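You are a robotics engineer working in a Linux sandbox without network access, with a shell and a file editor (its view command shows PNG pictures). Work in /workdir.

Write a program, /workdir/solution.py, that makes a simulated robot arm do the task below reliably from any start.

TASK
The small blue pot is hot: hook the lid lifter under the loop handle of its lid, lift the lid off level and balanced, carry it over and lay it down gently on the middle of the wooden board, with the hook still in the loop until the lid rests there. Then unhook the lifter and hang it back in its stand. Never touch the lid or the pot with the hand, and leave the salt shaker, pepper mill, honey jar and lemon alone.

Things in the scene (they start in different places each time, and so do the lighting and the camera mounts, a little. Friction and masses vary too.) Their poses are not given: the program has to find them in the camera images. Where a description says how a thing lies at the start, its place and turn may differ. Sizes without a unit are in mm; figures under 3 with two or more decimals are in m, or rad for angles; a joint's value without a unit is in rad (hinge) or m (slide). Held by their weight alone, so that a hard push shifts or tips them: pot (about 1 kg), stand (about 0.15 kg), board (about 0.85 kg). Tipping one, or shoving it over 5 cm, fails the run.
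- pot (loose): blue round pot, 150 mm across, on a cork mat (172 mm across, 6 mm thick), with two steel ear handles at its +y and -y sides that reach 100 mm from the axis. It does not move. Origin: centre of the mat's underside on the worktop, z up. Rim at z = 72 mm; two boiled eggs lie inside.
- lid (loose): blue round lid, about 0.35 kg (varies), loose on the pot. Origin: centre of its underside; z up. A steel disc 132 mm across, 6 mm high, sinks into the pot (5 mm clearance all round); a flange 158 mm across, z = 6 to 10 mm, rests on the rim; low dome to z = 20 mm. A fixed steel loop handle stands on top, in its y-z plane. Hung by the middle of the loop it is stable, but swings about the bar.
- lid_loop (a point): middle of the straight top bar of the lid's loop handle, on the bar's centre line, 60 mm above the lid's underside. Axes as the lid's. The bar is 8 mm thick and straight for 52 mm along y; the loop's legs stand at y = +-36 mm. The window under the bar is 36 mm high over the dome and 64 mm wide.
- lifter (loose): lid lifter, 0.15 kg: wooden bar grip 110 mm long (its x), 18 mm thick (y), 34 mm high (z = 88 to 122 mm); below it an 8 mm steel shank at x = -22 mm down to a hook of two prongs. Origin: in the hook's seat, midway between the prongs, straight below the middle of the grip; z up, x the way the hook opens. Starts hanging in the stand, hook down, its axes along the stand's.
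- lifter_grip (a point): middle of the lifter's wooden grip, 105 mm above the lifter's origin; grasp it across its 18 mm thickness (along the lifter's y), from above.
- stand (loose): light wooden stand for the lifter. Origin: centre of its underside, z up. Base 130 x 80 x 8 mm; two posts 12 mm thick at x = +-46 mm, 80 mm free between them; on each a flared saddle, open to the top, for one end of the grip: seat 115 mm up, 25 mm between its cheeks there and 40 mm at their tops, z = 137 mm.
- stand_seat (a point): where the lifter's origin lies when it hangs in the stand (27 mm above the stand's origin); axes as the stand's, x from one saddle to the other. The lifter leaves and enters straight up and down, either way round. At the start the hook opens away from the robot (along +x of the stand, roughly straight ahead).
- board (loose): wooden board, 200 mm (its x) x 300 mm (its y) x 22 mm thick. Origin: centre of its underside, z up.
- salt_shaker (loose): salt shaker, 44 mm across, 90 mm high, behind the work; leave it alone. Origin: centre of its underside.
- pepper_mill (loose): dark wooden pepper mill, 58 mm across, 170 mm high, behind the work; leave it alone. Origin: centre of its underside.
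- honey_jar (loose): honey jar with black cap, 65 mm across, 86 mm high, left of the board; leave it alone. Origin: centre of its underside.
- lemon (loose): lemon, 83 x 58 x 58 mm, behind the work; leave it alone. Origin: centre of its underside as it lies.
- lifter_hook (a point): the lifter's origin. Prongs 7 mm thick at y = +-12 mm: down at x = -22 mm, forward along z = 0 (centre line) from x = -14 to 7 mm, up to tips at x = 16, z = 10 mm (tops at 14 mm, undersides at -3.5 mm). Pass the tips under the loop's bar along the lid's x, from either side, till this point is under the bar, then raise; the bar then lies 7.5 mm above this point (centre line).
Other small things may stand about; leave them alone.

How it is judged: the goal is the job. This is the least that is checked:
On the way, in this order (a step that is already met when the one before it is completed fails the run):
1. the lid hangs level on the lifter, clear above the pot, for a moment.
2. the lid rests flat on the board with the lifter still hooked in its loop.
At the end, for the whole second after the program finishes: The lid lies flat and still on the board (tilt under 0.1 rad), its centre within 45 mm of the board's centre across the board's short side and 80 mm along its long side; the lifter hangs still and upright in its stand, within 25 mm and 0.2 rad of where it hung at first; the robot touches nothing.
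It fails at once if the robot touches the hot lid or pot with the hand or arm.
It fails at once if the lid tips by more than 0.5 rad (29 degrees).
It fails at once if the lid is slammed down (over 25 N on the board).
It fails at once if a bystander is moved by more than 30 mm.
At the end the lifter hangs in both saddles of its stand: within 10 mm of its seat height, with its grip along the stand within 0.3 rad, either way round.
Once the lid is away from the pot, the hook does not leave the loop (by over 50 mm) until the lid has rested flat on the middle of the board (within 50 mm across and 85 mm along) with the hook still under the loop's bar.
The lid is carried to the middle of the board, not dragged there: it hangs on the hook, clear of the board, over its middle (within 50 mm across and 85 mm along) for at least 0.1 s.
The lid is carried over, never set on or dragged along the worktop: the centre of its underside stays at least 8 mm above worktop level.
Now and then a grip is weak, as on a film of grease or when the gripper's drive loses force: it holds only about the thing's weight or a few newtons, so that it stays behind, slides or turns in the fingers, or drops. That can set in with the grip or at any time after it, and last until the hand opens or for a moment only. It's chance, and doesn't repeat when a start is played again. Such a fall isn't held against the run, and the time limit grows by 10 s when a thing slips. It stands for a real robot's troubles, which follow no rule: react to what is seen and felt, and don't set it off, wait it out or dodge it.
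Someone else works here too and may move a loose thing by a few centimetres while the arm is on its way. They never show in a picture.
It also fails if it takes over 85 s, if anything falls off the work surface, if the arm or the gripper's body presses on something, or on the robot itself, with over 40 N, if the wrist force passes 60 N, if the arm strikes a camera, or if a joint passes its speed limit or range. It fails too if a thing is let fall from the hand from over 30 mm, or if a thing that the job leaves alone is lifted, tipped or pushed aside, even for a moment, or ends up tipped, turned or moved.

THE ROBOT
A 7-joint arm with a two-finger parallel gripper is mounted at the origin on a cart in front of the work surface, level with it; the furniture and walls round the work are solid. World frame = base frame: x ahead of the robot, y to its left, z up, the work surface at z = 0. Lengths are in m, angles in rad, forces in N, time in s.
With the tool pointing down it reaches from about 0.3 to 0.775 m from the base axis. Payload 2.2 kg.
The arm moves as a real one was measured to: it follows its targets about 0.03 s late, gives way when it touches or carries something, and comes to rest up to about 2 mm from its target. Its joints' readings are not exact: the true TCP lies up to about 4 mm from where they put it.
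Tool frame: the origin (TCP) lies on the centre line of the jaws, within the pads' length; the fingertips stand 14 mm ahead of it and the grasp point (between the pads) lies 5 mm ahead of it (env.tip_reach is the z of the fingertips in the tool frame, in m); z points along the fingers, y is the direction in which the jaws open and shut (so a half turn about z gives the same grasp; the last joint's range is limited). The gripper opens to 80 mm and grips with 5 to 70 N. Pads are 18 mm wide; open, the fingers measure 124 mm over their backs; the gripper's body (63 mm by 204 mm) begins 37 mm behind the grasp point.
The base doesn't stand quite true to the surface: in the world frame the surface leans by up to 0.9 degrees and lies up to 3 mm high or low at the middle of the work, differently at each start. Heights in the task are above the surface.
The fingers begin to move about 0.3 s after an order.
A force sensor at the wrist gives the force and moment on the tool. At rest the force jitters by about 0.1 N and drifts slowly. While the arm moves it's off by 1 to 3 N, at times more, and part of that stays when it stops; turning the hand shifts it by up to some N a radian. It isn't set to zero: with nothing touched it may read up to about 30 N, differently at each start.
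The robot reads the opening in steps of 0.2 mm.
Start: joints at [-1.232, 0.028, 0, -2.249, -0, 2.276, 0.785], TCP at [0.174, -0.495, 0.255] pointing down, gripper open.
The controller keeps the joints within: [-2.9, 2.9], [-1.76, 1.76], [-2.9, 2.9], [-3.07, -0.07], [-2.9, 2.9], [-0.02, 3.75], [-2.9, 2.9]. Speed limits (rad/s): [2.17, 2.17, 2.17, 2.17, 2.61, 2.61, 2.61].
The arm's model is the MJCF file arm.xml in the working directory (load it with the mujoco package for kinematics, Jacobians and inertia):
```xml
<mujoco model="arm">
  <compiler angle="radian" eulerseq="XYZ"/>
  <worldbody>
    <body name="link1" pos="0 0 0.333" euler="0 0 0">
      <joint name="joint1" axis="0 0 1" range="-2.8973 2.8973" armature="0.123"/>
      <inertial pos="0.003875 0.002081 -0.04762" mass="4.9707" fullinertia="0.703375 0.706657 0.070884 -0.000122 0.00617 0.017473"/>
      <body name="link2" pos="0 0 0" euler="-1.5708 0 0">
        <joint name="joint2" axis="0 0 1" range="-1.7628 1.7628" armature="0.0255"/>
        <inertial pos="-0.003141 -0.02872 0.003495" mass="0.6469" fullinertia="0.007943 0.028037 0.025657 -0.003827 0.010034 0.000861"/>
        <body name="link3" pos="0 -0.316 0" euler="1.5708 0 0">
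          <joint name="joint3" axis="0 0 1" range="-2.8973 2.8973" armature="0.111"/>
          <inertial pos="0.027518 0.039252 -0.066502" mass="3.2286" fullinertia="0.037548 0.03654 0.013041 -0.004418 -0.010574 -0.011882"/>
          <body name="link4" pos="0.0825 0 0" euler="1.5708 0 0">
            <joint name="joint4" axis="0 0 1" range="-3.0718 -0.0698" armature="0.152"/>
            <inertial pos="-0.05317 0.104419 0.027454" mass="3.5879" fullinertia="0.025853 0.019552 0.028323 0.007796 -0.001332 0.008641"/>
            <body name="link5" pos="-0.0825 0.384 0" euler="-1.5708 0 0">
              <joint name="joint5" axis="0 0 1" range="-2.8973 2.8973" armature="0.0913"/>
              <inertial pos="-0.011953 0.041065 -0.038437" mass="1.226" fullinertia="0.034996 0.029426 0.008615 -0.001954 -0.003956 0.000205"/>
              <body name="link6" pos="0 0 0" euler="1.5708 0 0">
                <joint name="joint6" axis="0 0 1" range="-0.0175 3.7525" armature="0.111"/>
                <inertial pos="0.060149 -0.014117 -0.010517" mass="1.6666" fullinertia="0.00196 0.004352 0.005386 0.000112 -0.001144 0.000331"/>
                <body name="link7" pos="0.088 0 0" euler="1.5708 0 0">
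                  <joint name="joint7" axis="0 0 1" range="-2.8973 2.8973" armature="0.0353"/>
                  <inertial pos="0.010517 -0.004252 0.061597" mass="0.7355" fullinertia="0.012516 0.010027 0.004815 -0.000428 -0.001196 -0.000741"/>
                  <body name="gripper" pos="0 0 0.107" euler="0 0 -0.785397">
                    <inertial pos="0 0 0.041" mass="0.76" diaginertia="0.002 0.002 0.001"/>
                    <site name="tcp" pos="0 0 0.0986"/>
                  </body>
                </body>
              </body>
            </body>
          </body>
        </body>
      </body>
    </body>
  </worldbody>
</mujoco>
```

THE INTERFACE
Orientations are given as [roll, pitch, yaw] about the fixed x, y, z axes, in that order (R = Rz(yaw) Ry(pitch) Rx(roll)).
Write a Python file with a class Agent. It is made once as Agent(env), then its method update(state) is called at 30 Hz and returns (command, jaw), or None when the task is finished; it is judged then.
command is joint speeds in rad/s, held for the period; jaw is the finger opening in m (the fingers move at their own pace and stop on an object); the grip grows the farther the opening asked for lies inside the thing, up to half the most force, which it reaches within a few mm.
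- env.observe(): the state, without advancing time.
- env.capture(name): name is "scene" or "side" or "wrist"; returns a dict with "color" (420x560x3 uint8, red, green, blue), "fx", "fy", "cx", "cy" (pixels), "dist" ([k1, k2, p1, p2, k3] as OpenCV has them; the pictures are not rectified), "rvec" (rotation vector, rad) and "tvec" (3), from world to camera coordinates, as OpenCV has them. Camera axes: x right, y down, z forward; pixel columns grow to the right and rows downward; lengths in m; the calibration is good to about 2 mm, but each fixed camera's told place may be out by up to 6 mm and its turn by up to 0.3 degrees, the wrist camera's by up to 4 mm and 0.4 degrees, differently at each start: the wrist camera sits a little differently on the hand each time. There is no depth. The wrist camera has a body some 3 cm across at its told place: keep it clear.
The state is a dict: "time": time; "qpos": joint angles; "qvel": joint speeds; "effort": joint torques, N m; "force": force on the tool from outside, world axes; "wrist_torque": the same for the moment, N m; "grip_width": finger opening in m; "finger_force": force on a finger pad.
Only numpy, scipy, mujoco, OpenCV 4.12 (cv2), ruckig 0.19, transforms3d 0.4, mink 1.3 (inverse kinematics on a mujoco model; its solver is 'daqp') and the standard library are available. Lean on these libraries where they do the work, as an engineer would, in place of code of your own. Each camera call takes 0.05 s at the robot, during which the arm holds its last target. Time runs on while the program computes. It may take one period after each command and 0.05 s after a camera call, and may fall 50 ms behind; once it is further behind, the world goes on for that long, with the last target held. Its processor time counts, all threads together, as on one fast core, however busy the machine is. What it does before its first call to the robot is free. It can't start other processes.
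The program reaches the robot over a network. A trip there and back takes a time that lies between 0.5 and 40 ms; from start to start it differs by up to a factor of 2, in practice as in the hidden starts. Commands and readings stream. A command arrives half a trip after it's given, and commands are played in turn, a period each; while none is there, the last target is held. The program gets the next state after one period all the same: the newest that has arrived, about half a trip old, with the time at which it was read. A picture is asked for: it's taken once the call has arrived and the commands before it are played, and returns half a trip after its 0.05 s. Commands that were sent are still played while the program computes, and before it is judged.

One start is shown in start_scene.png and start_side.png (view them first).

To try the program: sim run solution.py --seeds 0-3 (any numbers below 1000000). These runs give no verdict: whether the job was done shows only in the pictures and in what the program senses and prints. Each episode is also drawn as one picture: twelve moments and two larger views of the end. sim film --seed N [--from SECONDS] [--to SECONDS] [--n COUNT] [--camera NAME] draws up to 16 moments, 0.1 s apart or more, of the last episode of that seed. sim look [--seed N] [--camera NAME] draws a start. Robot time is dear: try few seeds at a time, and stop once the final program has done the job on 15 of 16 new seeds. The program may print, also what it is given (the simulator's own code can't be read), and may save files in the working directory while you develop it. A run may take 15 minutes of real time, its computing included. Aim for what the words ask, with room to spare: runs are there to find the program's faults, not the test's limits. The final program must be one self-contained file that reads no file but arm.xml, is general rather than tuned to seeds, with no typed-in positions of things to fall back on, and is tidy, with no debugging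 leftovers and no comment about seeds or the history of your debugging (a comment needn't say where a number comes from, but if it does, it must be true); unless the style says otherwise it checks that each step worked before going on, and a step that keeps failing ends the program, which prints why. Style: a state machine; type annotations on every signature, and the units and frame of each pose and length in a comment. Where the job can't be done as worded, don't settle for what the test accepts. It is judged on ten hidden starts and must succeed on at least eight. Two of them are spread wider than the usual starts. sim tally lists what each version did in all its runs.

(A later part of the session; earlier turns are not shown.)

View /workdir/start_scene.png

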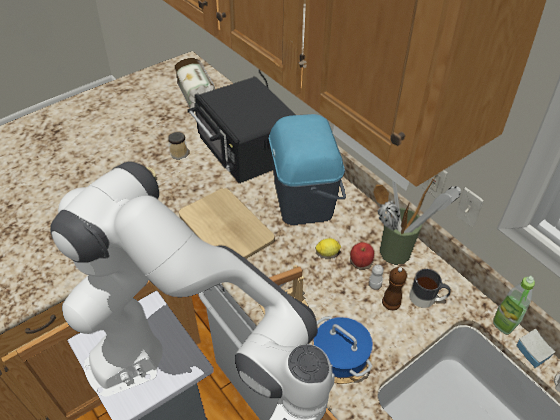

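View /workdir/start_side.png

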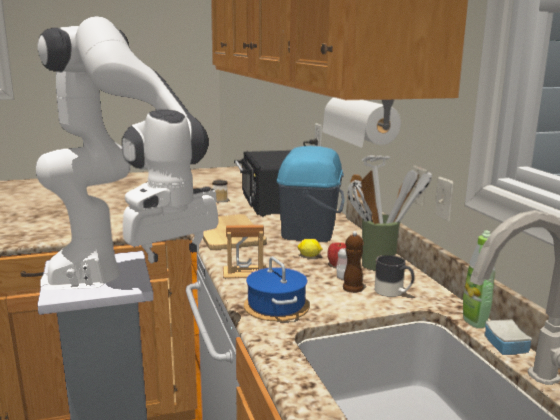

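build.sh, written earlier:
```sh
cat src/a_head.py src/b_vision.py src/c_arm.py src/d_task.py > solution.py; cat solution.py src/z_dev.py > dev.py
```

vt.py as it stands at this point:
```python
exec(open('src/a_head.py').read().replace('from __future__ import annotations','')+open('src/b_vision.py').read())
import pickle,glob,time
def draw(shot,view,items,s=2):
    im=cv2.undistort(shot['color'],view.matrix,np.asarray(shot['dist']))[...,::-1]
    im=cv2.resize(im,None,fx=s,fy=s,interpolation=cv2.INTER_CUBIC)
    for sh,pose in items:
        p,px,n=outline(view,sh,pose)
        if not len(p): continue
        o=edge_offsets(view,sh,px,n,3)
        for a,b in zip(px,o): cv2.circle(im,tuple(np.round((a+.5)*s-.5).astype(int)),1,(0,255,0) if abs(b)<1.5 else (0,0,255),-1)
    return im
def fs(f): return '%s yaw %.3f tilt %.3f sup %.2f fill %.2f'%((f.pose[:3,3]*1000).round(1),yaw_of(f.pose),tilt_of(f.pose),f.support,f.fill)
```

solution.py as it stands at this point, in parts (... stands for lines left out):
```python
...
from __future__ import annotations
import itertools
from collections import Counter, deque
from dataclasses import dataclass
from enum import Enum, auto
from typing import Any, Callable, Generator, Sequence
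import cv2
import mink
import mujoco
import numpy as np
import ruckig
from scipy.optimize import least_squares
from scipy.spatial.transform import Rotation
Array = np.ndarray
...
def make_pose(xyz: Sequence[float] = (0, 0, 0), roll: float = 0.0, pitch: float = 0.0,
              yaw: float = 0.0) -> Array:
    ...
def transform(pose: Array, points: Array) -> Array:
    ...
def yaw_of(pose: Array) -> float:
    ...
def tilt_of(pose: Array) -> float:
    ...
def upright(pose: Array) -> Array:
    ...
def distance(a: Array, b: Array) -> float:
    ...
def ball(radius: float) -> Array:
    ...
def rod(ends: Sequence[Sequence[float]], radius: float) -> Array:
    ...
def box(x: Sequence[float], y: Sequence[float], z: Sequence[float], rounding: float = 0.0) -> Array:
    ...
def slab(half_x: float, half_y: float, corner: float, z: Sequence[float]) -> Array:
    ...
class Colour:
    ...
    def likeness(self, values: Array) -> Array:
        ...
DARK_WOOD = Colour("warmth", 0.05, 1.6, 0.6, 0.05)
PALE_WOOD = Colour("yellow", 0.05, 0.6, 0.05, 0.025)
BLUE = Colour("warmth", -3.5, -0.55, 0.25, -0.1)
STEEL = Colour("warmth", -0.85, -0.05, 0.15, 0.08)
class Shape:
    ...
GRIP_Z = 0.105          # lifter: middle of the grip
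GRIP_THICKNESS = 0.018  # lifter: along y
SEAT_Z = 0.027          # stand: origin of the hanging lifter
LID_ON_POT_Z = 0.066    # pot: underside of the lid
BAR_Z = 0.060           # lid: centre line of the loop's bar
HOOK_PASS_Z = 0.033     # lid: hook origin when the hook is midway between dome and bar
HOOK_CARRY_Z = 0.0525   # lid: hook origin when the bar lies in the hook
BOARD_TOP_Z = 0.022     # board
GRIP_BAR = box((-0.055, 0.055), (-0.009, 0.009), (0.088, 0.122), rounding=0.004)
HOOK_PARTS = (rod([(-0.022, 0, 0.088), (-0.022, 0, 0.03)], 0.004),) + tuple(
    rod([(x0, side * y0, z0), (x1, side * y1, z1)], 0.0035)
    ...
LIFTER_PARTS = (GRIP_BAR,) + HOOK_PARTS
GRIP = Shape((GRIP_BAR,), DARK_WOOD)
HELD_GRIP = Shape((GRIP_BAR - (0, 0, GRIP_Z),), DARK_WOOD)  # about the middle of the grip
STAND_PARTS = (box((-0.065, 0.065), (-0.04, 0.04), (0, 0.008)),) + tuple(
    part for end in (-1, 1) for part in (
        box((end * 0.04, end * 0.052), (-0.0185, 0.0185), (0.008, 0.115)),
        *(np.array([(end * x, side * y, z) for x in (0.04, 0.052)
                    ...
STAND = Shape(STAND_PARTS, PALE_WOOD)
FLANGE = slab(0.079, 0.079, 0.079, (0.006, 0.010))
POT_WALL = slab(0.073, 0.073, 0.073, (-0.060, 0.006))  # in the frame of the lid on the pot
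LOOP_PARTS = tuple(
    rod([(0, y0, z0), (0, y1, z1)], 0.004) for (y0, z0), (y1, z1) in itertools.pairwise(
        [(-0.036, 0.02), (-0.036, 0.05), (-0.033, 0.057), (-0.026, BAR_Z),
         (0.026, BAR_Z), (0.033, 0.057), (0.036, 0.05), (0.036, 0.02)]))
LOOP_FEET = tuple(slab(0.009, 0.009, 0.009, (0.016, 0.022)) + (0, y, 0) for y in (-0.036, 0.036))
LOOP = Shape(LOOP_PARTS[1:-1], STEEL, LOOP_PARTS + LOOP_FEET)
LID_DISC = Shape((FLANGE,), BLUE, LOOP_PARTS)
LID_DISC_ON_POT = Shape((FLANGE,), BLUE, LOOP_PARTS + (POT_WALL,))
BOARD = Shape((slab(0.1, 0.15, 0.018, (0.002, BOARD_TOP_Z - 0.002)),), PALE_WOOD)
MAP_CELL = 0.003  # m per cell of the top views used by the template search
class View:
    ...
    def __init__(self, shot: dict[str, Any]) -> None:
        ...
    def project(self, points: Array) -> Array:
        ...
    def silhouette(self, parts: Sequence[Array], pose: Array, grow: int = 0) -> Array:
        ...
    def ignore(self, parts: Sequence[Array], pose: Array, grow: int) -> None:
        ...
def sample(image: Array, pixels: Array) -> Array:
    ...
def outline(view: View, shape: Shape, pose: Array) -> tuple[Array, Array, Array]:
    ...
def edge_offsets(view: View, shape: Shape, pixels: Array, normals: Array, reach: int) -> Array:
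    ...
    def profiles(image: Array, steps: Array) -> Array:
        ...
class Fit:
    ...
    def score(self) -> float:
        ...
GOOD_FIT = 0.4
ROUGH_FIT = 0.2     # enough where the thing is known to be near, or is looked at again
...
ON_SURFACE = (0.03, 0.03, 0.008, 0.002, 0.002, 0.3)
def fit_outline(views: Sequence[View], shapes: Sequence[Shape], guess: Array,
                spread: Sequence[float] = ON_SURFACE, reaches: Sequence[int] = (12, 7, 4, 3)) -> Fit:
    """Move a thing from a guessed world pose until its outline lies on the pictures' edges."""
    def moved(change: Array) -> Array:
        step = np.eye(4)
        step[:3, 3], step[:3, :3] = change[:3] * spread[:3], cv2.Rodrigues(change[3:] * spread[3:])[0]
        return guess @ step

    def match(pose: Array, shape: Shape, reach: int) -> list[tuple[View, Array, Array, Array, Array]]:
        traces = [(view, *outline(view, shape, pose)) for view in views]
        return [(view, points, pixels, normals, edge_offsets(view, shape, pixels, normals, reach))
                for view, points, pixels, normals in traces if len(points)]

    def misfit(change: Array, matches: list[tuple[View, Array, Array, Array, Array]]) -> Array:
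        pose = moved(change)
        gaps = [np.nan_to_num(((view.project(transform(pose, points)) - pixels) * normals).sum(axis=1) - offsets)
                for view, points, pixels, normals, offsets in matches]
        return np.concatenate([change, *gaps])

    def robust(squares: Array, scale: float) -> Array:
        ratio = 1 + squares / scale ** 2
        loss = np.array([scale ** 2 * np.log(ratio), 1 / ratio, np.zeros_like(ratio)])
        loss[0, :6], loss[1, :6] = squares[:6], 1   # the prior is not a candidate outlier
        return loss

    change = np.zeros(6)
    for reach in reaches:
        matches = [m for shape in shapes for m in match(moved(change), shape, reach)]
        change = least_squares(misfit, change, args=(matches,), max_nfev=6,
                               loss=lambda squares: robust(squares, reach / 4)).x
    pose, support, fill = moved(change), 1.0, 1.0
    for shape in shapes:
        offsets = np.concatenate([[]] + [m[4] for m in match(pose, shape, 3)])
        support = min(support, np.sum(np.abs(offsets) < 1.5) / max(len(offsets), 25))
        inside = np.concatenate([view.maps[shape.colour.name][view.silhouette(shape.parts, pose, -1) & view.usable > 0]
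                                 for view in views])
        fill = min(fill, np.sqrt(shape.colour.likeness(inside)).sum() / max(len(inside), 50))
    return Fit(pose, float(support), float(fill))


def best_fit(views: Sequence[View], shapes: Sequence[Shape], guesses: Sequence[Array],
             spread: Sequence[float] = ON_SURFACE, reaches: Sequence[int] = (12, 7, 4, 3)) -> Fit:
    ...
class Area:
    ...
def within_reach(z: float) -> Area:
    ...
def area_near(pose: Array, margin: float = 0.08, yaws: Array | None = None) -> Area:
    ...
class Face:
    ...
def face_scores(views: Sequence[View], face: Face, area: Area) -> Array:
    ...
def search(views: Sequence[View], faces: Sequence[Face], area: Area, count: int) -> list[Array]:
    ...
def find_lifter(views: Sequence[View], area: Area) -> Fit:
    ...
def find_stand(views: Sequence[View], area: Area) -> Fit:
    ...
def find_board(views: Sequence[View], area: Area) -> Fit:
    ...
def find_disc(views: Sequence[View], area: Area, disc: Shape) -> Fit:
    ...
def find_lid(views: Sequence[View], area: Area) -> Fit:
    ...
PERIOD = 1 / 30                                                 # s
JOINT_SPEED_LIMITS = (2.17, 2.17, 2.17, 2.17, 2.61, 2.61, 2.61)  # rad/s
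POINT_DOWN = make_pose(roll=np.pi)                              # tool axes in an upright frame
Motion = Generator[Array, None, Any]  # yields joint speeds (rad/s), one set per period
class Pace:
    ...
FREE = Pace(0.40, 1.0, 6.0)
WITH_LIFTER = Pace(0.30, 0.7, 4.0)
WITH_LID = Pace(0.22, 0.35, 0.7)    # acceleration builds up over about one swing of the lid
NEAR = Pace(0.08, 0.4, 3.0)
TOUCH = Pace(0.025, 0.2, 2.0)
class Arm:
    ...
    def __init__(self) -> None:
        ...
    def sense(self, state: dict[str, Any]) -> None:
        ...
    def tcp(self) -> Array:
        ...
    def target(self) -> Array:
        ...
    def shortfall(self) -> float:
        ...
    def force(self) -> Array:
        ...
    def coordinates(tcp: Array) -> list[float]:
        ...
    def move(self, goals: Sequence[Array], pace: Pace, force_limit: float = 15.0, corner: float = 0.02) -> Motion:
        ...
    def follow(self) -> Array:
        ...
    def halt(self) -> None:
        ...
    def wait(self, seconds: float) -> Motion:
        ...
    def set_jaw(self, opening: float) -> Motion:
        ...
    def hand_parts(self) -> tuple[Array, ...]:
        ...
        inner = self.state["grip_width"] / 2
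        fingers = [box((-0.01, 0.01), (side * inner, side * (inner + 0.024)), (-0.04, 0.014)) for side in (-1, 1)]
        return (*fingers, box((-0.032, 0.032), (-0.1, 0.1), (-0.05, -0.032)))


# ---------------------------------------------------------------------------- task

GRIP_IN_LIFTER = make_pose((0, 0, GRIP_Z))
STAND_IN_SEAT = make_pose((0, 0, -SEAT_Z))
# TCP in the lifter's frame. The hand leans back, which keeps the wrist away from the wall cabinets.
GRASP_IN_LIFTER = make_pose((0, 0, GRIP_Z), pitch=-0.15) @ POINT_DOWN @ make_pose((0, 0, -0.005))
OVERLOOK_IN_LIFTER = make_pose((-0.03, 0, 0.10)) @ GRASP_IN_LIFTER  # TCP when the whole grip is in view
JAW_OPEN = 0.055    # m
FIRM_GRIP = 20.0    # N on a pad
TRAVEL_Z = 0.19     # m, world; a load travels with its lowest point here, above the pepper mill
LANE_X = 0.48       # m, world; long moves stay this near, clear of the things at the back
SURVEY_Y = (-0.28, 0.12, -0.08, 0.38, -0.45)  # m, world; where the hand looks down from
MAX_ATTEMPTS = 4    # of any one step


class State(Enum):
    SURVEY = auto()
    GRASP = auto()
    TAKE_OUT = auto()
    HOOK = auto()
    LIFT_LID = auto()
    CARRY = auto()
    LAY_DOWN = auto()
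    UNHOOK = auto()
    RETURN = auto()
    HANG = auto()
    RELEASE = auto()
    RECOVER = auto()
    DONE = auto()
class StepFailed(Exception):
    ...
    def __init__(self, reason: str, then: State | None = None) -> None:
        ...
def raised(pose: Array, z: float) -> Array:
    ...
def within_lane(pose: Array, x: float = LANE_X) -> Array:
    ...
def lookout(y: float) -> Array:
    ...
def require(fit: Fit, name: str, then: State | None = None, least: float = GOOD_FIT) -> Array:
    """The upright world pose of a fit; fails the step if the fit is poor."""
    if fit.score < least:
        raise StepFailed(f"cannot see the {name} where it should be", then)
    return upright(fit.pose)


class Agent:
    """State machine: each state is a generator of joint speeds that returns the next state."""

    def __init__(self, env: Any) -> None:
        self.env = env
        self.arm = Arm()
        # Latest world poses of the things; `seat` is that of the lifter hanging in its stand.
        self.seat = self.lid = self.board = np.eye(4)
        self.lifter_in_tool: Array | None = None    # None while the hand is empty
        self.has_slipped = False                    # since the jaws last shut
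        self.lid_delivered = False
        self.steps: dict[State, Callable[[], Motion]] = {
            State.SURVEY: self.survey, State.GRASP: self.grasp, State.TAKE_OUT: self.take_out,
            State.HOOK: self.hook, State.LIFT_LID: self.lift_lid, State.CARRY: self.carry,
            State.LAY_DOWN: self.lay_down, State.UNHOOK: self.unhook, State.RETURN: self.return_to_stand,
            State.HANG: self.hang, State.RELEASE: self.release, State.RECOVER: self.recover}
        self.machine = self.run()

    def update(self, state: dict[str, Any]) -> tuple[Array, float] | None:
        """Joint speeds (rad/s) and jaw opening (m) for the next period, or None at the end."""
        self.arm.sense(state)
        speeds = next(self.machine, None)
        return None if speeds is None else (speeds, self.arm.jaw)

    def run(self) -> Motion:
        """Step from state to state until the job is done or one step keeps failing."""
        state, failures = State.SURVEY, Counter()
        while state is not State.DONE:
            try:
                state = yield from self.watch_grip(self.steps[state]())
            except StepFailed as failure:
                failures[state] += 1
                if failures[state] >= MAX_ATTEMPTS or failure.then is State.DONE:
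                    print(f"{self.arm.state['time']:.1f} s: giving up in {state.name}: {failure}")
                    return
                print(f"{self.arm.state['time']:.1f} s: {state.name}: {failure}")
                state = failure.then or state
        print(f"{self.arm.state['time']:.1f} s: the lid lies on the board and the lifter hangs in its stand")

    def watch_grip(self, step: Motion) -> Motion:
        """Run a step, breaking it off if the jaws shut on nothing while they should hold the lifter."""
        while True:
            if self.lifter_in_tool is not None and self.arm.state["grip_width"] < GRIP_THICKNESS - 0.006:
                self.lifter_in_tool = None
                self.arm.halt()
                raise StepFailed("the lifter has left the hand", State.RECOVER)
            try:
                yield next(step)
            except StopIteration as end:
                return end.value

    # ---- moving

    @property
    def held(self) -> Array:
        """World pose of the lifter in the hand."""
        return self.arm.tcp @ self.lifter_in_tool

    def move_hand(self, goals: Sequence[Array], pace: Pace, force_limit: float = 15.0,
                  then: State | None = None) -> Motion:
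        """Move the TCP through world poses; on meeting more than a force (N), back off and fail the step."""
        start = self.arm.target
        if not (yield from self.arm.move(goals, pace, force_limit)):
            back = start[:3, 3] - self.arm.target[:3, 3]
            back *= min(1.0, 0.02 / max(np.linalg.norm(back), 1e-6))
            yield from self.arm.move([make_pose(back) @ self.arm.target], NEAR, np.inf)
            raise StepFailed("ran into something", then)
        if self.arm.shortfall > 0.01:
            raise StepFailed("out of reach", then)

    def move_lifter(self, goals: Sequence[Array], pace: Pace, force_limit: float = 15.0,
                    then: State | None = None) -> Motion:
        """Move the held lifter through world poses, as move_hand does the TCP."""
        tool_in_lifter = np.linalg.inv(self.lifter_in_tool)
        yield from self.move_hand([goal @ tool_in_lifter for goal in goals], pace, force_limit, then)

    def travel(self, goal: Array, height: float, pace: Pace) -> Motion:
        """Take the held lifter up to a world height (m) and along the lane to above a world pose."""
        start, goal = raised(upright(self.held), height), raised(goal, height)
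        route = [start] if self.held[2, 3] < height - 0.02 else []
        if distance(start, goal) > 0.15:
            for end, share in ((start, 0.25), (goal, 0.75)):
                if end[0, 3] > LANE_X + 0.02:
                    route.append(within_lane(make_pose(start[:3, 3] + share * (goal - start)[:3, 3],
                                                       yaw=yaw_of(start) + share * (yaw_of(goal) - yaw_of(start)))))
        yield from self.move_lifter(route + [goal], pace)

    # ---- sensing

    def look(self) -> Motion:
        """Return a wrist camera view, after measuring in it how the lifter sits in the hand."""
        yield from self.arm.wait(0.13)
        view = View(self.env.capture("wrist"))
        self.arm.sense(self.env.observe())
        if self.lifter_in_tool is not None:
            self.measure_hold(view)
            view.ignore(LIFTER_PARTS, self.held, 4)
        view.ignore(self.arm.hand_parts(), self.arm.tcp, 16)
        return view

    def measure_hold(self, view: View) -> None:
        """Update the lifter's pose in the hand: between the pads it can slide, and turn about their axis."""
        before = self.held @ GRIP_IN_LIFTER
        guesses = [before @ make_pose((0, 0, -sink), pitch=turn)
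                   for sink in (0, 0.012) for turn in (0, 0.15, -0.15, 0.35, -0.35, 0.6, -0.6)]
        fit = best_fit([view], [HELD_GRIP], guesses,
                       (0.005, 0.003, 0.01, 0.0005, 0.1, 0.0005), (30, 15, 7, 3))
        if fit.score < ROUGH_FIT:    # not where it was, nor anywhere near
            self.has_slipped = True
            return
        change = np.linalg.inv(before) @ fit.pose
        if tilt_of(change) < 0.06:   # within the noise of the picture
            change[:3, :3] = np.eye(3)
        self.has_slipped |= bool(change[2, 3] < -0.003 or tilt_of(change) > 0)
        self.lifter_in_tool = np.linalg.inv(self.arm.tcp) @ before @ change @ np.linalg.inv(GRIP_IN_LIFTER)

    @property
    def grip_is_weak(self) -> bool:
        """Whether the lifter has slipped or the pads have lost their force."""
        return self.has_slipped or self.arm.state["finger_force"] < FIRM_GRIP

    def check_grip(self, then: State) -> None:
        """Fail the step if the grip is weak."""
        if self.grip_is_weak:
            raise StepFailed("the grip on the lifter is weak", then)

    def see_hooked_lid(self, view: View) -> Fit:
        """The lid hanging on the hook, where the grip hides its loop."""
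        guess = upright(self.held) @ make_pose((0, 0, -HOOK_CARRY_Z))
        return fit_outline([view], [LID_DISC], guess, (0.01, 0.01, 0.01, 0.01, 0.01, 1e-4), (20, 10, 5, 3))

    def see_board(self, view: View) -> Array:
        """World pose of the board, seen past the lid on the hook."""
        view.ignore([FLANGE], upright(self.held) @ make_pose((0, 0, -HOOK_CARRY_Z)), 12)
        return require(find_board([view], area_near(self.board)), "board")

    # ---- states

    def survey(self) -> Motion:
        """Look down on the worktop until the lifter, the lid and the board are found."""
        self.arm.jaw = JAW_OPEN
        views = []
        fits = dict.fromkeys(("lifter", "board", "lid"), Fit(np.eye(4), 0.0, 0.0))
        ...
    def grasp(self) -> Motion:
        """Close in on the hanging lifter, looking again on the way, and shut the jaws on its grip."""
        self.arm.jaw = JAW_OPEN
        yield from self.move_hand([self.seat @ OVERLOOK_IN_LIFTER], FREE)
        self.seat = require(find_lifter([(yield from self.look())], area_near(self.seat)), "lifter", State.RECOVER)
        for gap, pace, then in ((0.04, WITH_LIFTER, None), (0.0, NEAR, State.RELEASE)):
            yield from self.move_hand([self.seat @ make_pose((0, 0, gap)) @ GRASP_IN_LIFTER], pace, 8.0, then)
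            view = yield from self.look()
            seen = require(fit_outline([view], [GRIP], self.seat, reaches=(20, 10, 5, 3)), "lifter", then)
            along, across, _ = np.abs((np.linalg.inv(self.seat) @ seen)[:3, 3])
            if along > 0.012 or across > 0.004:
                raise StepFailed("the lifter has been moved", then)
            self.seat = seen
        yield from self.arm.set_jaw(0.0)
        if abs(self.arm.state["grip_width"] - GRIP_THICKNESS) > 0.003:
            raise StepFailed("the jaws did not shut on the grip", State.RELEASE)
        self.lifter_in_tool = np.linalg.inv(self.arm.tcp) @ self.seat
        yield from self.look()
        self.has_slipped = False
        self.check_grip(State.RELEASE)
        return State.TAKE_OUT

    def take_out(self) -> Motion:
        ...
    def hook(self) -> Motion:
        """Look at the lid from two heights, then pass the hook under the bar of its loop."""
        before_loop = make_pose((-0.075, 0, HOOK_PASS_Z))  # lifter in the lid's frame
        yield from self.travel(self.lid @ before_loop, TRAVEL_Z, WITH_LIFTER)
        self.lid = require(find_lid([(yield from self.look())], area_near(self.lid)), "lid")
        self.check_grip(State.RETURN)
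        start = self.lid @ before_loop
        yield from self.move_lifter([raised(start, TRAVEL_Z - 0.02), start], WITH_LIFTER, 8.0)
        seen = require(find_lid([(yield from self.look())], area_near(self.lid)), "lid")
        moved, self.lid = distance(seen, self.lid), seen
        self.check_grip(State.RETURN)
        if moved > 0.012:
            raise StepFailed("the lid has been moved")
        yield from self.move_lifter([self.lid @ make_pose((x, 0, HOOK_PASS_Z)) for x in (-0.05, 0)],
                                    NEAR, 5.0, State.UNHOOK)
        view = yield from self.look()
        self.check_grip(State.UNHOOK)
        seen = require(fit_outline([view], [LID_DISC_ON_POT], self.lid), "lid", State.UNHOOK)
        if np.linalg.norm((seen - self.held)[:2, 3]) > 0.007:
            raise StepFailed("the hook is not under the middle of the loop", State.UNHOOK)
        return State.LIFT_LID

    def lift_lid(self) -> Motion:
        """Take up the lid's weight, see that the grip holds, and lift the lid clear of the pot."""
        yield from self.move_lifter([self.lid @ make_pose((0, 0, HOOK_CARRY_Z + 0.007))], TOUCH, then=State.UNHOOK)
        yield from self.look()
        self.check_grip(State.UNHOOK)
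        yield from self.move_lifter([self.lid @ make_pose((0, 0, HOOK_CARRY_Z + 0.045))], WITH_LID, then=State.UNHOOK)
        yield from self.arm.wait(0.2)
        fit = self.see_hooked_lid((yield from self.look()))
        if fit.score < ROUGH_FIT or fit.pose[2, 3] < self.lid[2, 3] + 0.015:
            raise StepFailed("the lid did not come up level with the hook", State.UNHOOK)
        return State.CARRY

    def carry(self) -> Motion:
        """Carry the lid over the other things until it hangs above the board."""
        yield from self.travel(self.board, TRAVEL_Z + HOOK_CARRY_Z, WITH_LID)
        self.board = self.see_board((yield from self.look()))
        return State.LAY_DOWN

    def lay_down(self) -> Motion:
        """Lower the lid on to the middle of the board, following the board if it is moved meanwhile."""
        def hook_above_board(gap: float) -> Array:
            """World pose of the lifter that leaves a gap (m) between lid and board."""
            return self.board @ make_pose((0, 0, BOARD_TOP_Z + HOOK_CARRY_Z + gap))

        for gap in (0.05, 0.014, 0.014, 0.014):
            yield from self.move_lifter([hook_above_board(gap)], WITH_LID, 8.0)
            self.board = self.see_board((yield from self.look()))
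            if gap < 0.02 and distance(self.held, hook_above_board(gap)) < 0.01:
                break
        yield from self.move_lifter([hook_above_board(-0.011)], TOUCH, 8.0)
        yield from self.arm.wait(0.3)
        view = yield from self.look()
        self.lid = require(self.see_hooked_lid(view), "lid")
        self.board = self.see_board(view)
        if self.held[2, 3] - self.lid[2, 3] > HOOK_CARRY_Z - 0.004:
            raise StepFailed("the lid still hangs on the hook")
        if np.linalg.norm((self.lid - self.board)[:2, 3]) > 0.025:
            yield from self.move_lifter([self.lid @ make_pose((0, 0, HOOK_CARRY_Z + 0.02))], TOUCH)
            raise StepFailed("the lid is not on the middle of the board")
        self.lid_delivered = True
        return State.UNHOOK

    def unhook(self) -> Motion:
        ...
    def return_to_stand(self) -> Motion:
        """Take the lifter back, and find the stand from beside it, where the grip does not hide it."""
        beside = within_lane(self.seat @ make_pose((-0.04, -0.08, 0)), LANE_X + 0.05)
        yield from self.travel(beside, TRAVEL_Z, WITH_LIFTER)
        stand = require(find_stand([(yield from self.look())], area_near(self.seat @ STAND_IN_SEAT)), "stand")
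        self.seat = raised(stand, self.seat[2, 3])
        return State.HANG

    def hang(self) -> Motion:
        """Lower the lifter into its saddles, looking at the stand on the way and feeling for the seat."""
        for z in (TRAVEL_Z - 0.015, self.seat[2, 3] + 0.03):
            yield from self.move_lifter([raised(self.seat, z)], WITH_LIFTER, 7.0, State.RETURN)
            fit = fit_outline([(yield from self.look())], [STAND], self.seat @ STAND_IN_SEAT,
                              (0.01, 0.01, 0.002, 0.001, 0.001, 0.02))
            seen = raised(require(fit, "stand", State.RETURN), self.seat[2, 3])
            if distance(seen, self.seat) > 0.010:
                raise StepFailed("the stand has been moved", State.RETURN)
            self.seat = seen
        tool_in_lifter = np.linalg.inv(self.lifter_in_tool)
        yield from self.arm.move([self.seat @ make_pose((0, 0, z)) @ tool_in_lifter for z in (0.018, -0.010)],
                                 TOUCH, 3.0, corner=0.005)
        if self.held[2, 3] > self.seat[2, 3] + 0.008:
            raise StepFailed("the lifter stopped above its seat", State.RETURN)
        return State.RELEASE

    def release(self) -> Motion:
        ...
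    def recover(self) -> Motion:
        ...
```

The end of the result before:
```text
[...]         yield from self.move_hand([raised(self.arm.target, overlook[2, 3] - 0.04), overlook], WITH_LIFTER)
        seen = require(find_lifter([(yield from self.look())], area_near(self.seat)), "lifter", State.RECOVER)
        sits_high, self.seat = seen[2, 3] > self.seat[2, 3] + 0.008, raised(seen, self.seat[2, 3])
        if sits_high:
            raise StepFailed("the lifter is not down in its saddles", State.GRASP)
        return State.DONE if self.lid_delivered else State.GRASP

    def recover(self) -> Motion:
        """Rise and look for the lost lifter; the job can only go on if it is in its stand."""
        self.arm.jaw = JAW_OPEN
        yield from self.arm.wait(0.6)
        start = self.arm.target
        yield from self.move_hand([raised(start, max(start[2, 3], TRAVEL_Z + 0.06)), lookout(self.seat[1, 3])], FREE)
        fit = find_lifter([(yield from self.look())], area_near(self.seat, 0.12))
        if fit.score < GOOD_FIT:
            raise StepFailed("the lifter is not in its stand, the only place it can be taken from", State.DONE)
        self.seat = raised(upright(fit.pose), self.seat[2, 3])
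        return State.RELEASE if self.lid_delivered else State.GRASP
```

```bash
cd /workdir; python - <<'E'
def rep(a,b):
    global s
    assert a in s,a
    s=s.replace(a,b)
s=open('src/d_task.py').read()
rep("self.lid[2, 3] + 0.015:","self.lid[2, 3] + 0.015 or tilt_of(fit.pose) > 0.15:")
rep('''        self.board = self.see_board((yield from self.look()))
        return State.LAY_DOWN''','''        view = yield from self.look()
        require(self.see_hooked_lid(view), "lid", least=ROUGH_FIT)
        self.board = self.see_board(view)
        return State.LAY_DOWN''')
rep('''guesses,
                       (0.005''','''guesses, (0.005''')
rep('''GRIP_IN_LIFTER = make_pose((0, 0, GRIP_Z))
STAND_IN_SEAT = make_pose((0, 0, -SEAT_Z))
# TCP in the lifter's frame. The hand leans back, which keeps the wrist away from the wall cabinets.''','''GRIP_IN_LIFTER = make_pose((0, 0, GRIP_Z))  # m; middle of the grip in the lifter's frame
STAND_IN_SEAT = make_pose((0, 0, -SEAT_Z))  # m; stand in the frame of the lifter hanging in it
# TCP in the lifter's frame (m, rad). The hand leans back, which keeps the wrist away from the wall cabinets.''')
rep("OVERLOOK_IN_LIFTER = make_pose((-0.03, 0, 0.10)) @ GRASP_IN_LIFTER  # TCP when the whole grip is in view","# TCP in the lifter's frame (m) when the whole grip is in view.\nOVERLOOK_IN_LIFTER = make_pose((-0.03, 0, 0.10)) @ GRASP_IN_LIFTER")
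rep("# lifter in the lid's frame","# m; lifter in the lid's frame")
rep("# None while the hand is empty","# tool frame; None while the hand is empty")
rep("(0.0, NEAR, State.RELEASE)):","(0.0, NEAR, State.RELEASE)):  # m above the grasp")
rep("(0.05, 0.014, 0.014, 0.014):","(0.05, 0.014, 0.014, 0.014):  # m above the board")
rep("self.seat[2, 3] + 0.03):","self.seat[2, 3] + 0.03):  # m, world; of the lifter")
rep("-0.08, 0)), LANE_X + 0.05)","-0.08, 0)), LANE_X + 0.05)  # m, world")
rep("    # ---- states\n","    # ---- states; an offset (m) multiplied on to the right of a thing's pose is in that thing's frame\n")
rep("class State(Enum):\n",'class State(Enum):\n    """The steps of the job in their usual order; RECOVER is entered only when the lifter is lost."""\n')
open('src/d_task.py','w').write(s)
s=open('src/b_vision.py').read()
rep('''    """Move a thing from a guessed world pose until its outline lies on the pictures' edges."""''','''    """Move a thing from a guessed world pose until its outline lies on the pictures' edges.

    There is one round for each of the reaches (px) within which edges are sought.
    """''')
open('src/b_vision.py','w').write(s)
E
sh build.sh; awk 'length>120{print FILENAME": "FNR}' solution.py; sim run solution.py --seeds 100-107
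```

```text
seed 100: ran (41.63 s, 1.02 s of it while the program computed)
  peaks (forces smoothed over 0.04 s; joint_speed as a share of its limit): {'wrist_N': 5.71, 'joint_speed': 0.61}
  printed:
    40.3 s: the lid lies on the board and the lifter hangs in its stand
seed 101: ran (42.02 s, 1.11 s of it while the program computed)
  peaks (forces smoothed over 0.04 s; joint_speed as a share of its limit): {'wrist_N': 6.74, 'joint_speed': 0.52}
  printed:
    40.7 s: the lid lies on the board and the lifter hangs in its stand
seed 102: ran (43.0 s, 0.95 s of it while the program computed)
  peaks (forces smoothed over 0.04 s; joint_speed as a share of its limit): {'wrist_N': 5.11, 'joint_speed': 0.52}; upsets: ['board was moved 26 mm at 24.7 s']
  printed:
    41.7 s: the lid lies on the board and the lifter hangs in its stand
seed 103: ran (41.8 s, 1.14 s of it while the program computed)
  peaks (forces smoothed over 0.04 s; joint_speed as a share of its limit): {'wrist_N': 6.57, 'joint_speed': 0.56}; upsets: ['board was moved 18 mm at 24.7 s']
  printed:
    40.5 s: the lid lies on the board and the lifter hangs in its stand
seed 104: ran (42.08 s, 1.03 s of it while the program computed)
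  peaks (forces smoothed over 0.04 s; joint_speed as a share of its limit): {'wrist_N': 6.57, 'joint_speed': 0.52}
  printed:
    40.8 s: the lid lies on the board and the lifter hangs in its stand
seed 105: ran (42.36 s, 1.12 s of it while the program computed)
  peaks (forces smoothed over 0.04 s; joint_speed as a share of its limit): {'wrist_N': 6.04, 'joint_speed': 0.59}; upsets: ['board was moved 29 mm at 24.7 s']
  printed:
    41.1 s: the lid lies on the board and the lifter hangs in its stand
seed 106: ran (42.9 s, 1.1 s of it while the program computed)
  peaks (forces smoothed over 0.04 s; joint_speed as a share of its limit): {'wrist_N': 5.03, 'joint_speed': 0.53}
  printed:
    41.6 s: the lid lies on the board and the lifter hangs in its stand
seed 107: ran (42.84 s, 1.11 s of it while the program computed)
  peaks (forces smoothed over 0.04 s; joint_speed as a share of its limit): {'wrist_N': 6.9, 'joint_speed': 0.59}
  printed:
    41.5 s: the lid lies on the board and the lifter hangs in its stand
seed 100 drawn, picture: /workdir/pics/film_38_100.png
seed 101 drawn, picture: /workdir/pics/film_38_101.png
seed 102 drawn, picture: /workdir/pics/film_38_102.png
seed 103 drawn, picture: /workdir/pics/film_38_103.png
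seed 104 drawn, picture: /workdir/pics/film_38_104.png
seed 105 drawn, picture: /workdir/pics/film_38_105.png
seed 106 drawn, picture: /workdir/pics/film_38_106.png
seed 107 drawn, picture: /workdir/pics/film_38_107.png
8 run
```

```bash
cd /workdir; sim run solution.py --seeds 108-115; python -c "
import cv2,numpy as np,glob
I=[cv2.resize(cv2.imread(glob.glob(f'pics/film_*_{s}.png')[0])[675:],None,fx=.6,fy=.6,interpolation=cv2.INTER_AREA) for s in range(100,116)]
I+=[I[0]*0]*2
cv2.imwrite('m.png',np.vstack([np.hstack(I[i:i+3]) for i in range(0,18,3)]))"; sim film --seed 105 --from 14 --to 31 --n 16 --camera side
```

View /workdir/m.png

```text
seed 108: ran (44.3 s, 1.18 s of it while the program computed)
  peaks (forces smoothed over 0.04 s; joint_speed as a share of its limit): {'wrist_N': 6.73, 'joint_speed': 0.56}; upsets: ['board was moved 27 mm at 25.9 s']
  printed:
    43.0 s: the lid lies on the board and the lifter hangs in its stand
seed 109: ran (40.58 s, 1.12 s of it while the program computed)
  peaks (forces smoothed over 0.04 s; joint_speed as a share of its limit): {'wrist_N': 6.89, 'joint_speed': 0.57}
  printed:
    39.3 s: the lid lies on the board and the lifter hangs in its stand
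seed 110: ran (40.58 s, 1.07 s of it while the program computed)
  peaks (forces smoothed over 0.04 s; joint_speed as a share of its limit): {'wrist_N': 5.8, 'joint_speed': 0.52}
  printed:
    39.3 s: the lid lies on the board and the lifter hangs in its stand
seed 111: ran (48.63 s, 1.06 s of it while the program computed)
  peaks (forces smoothed over 0.04 s; joint_speed as a share of its limit): {'wrist_N': 5.36, 'joint_speed': 0.64}
  printed:
    9.2 s: GRASP: the grip on the lifter is weak
    47.3 s: the lid lies on the board and the lifter hangs in its stand
seed 112: ran (48.01 s, 1.07 s of it while the program computed)
  peaks (forces smoothed over 0.04 s; joint_speed as a share of its limit): {'wrist_N': 6.41, 'joint_speed': 0.52}
  printed:
    9.3 s: GRASP: the grip on the lifter is weak
    46.7 s: the lid lies on the board and the lifter hangs in its stand
seed 113: ran (41.74 s, 1.04 s of it while the program computed)
  peaks (forces smoothed over 0.04 s; joint_speed as a share of its limit): {'wrist_N': 6.87, 'joint_speed': 0.52}
  printed:
    40.4 s: the lid lies on the board and the lifter hangs in its stand
seed 114: ran (40.73 s, 1.0 s of it while the program computed)
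  peaks (forces smoothed over 0.04 s; joint_speed as a share of its limit): {'wrist_N': 7.58, 'joint_speed': 0.6}
  printed:
    39.4 s: the lid lies on the board and the lifter hangs in its stand
seed 115: ran (41.82 s, 1.03 s of it while the program computed)
  peaks (forces smoothed over 0.04 s; joint_speed as a share of its limit): {'wrist_N': 6.15, 'joint_speed': 0.52}
  printed:
    40.5 s: the lid lies on the board and the lifter hangs in its stand
seed 108 drawn, picture: /workdir/pics/film_46_108.png
seed 109 drawn, picture: /workdir/pics/film_46_109.png
seed 110 drawn, picture: /workdir/pics/film_46_110.png
seed 111 drawn, picture: /workdir/pics/film_46_111.png
seed 112 drawn, picture: /workdir/pics/film_46_112.png
seed 113 drawn, picture: /workdir/pics/film_46_113.png
seed 114 drawn, picture: /workdir/pics/film_46_114.png
seed 115 drawn, picture: /workdir/pics/film_46_115.png
8 run
picture: /workdir/pics/part_0_105.png
```

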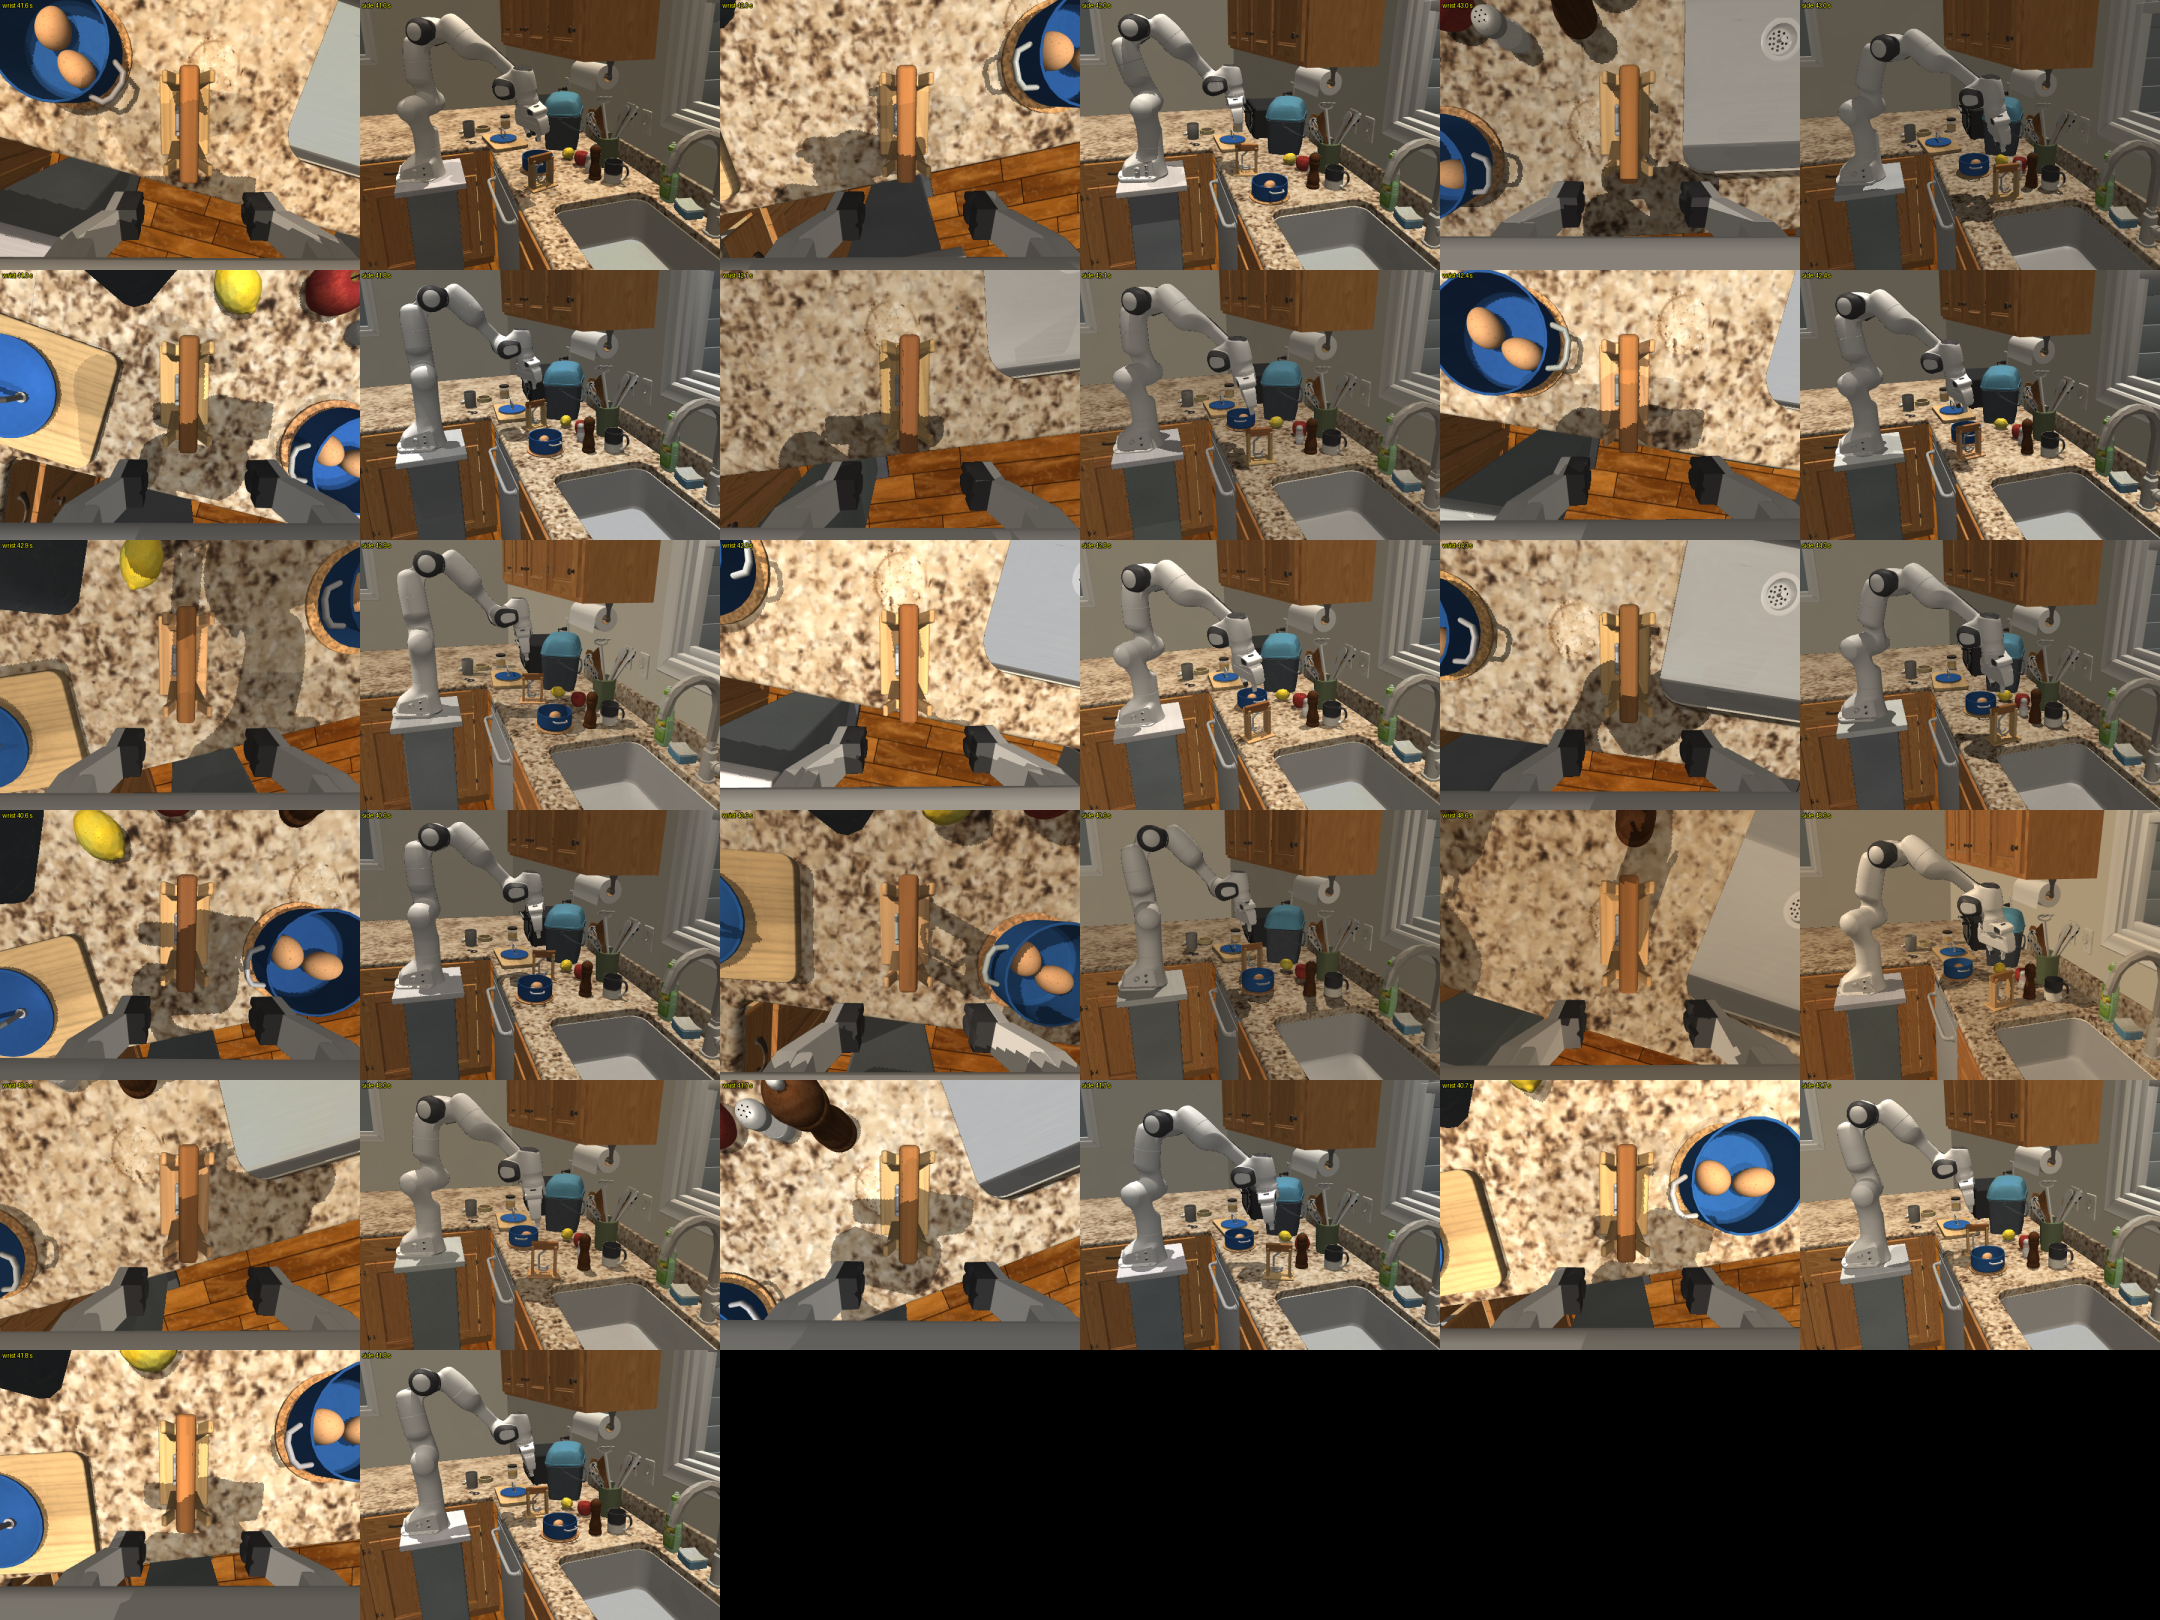

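View /workdir/pics/part_0_105.png

```bash
cd /workdir; sim tally; mkdir -p dev_files; mv src old data t?.py u.py vt.py rep.py plot.py marg.py kin.py inj?.py dev.py probe.py survey.py build.sh ?.png m2.png dev_files/; rm -rf __pycache__; grep -nE "seed|pickle|open\(|Placeholder" solution.py; python -c "
import ast
t=ast.parse(open('solution.py').read())
print([f.name for f in ast.walk(t) if isinstance(f,ast.FunctionDef) and (f.returns is None or any(a.annotation is None and a.arg!='self' for a in f.args.args))])"; ls; wc -l solution.py
```

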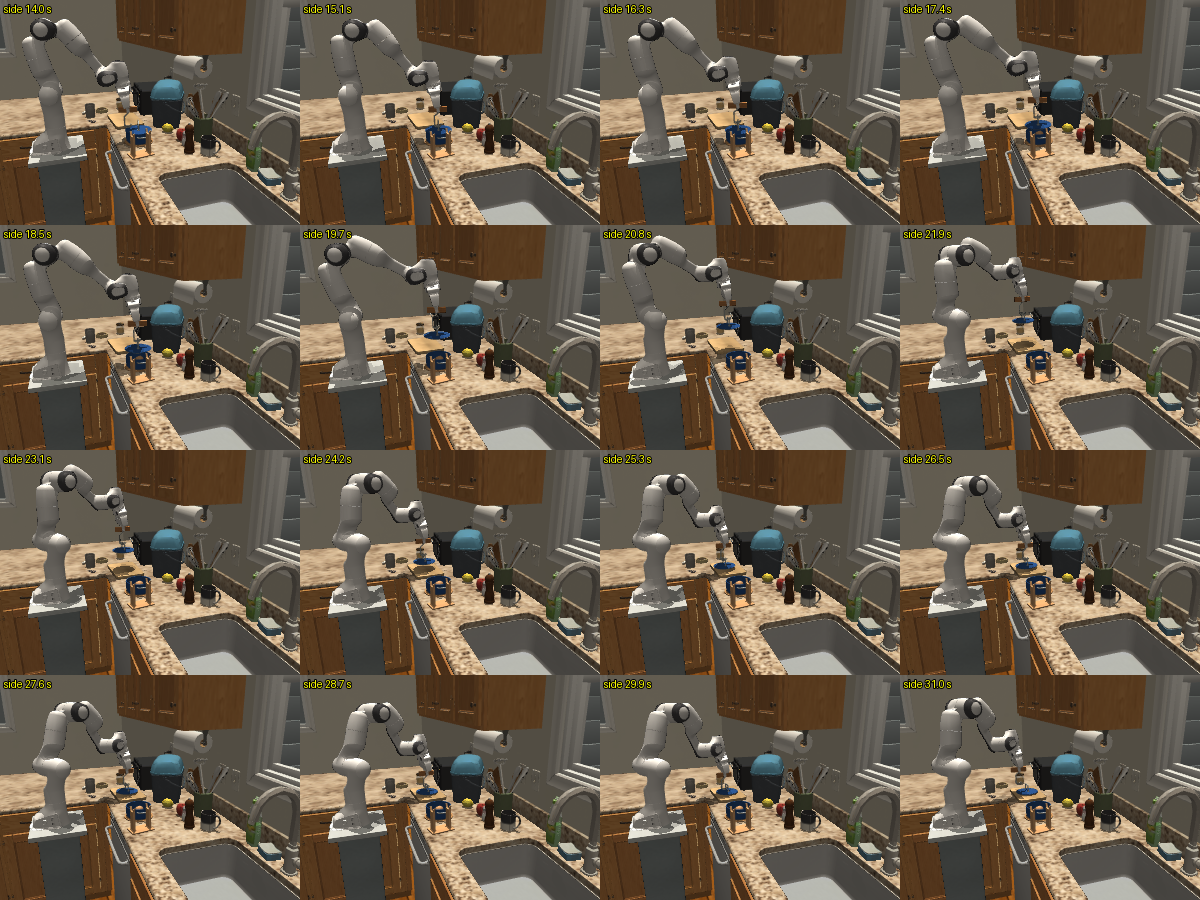

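```text
version 1, probe.py: 1 runs, on seeds 0; peak wrist force 0 N, highest fall 0 mm, largest shift of a thing to be left alone 2 mm
version 2, survey.py: 4 runs, on seeds 0,2,11,14; peak wrist force 2 N, highest fall 0 mm, largest shift of a thing to be left alone 2 mm
version 3, dev.py: 1 runs, on seeds 0; peak wrist force 7 N, highest fall 1 mm, largest shift of a thing to be left alone 2 mm
version 4, dev.py: 6 runs, on seeds 1-6; peak wrist force 6 N, highest fall 1 mm, largest shift of a thing to be left alone 2 mm
version 5, dev.py: 8 runs, on seeds 1,4-5,7-11; peak wrist force 7 N, highest fall 1 mm, largest shift of a thing to be left alone 2 mm
version 6, dev.py: 8 runs, on seeds 1,9,12-17; peak wrist force 7 N, highest fall 1 mm, largest shift of a thing to be left alone 3 mm
version 7, injA.py: 1 runs, on seeds 18; peak wrist force 6 N, highest fall 1 mm, largest shift of a thing to be left alone 0 mm
version 8, injB.py: 1 runs, on seeds 19; peak wrist force 8 N, highest fall 11 mm, largest shift of a thing to be left alone 2 mm
version 9, solution.py as it stands: 16 runs, on seeds 100-115; peak wrist force 8 N, highest fall 1 mm, largest shift of a thing to be left alone 3 mm
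[]
arm.xml
dev_files
pics
solution.py
start_scene.png
start_side.png
944 solution.py
```

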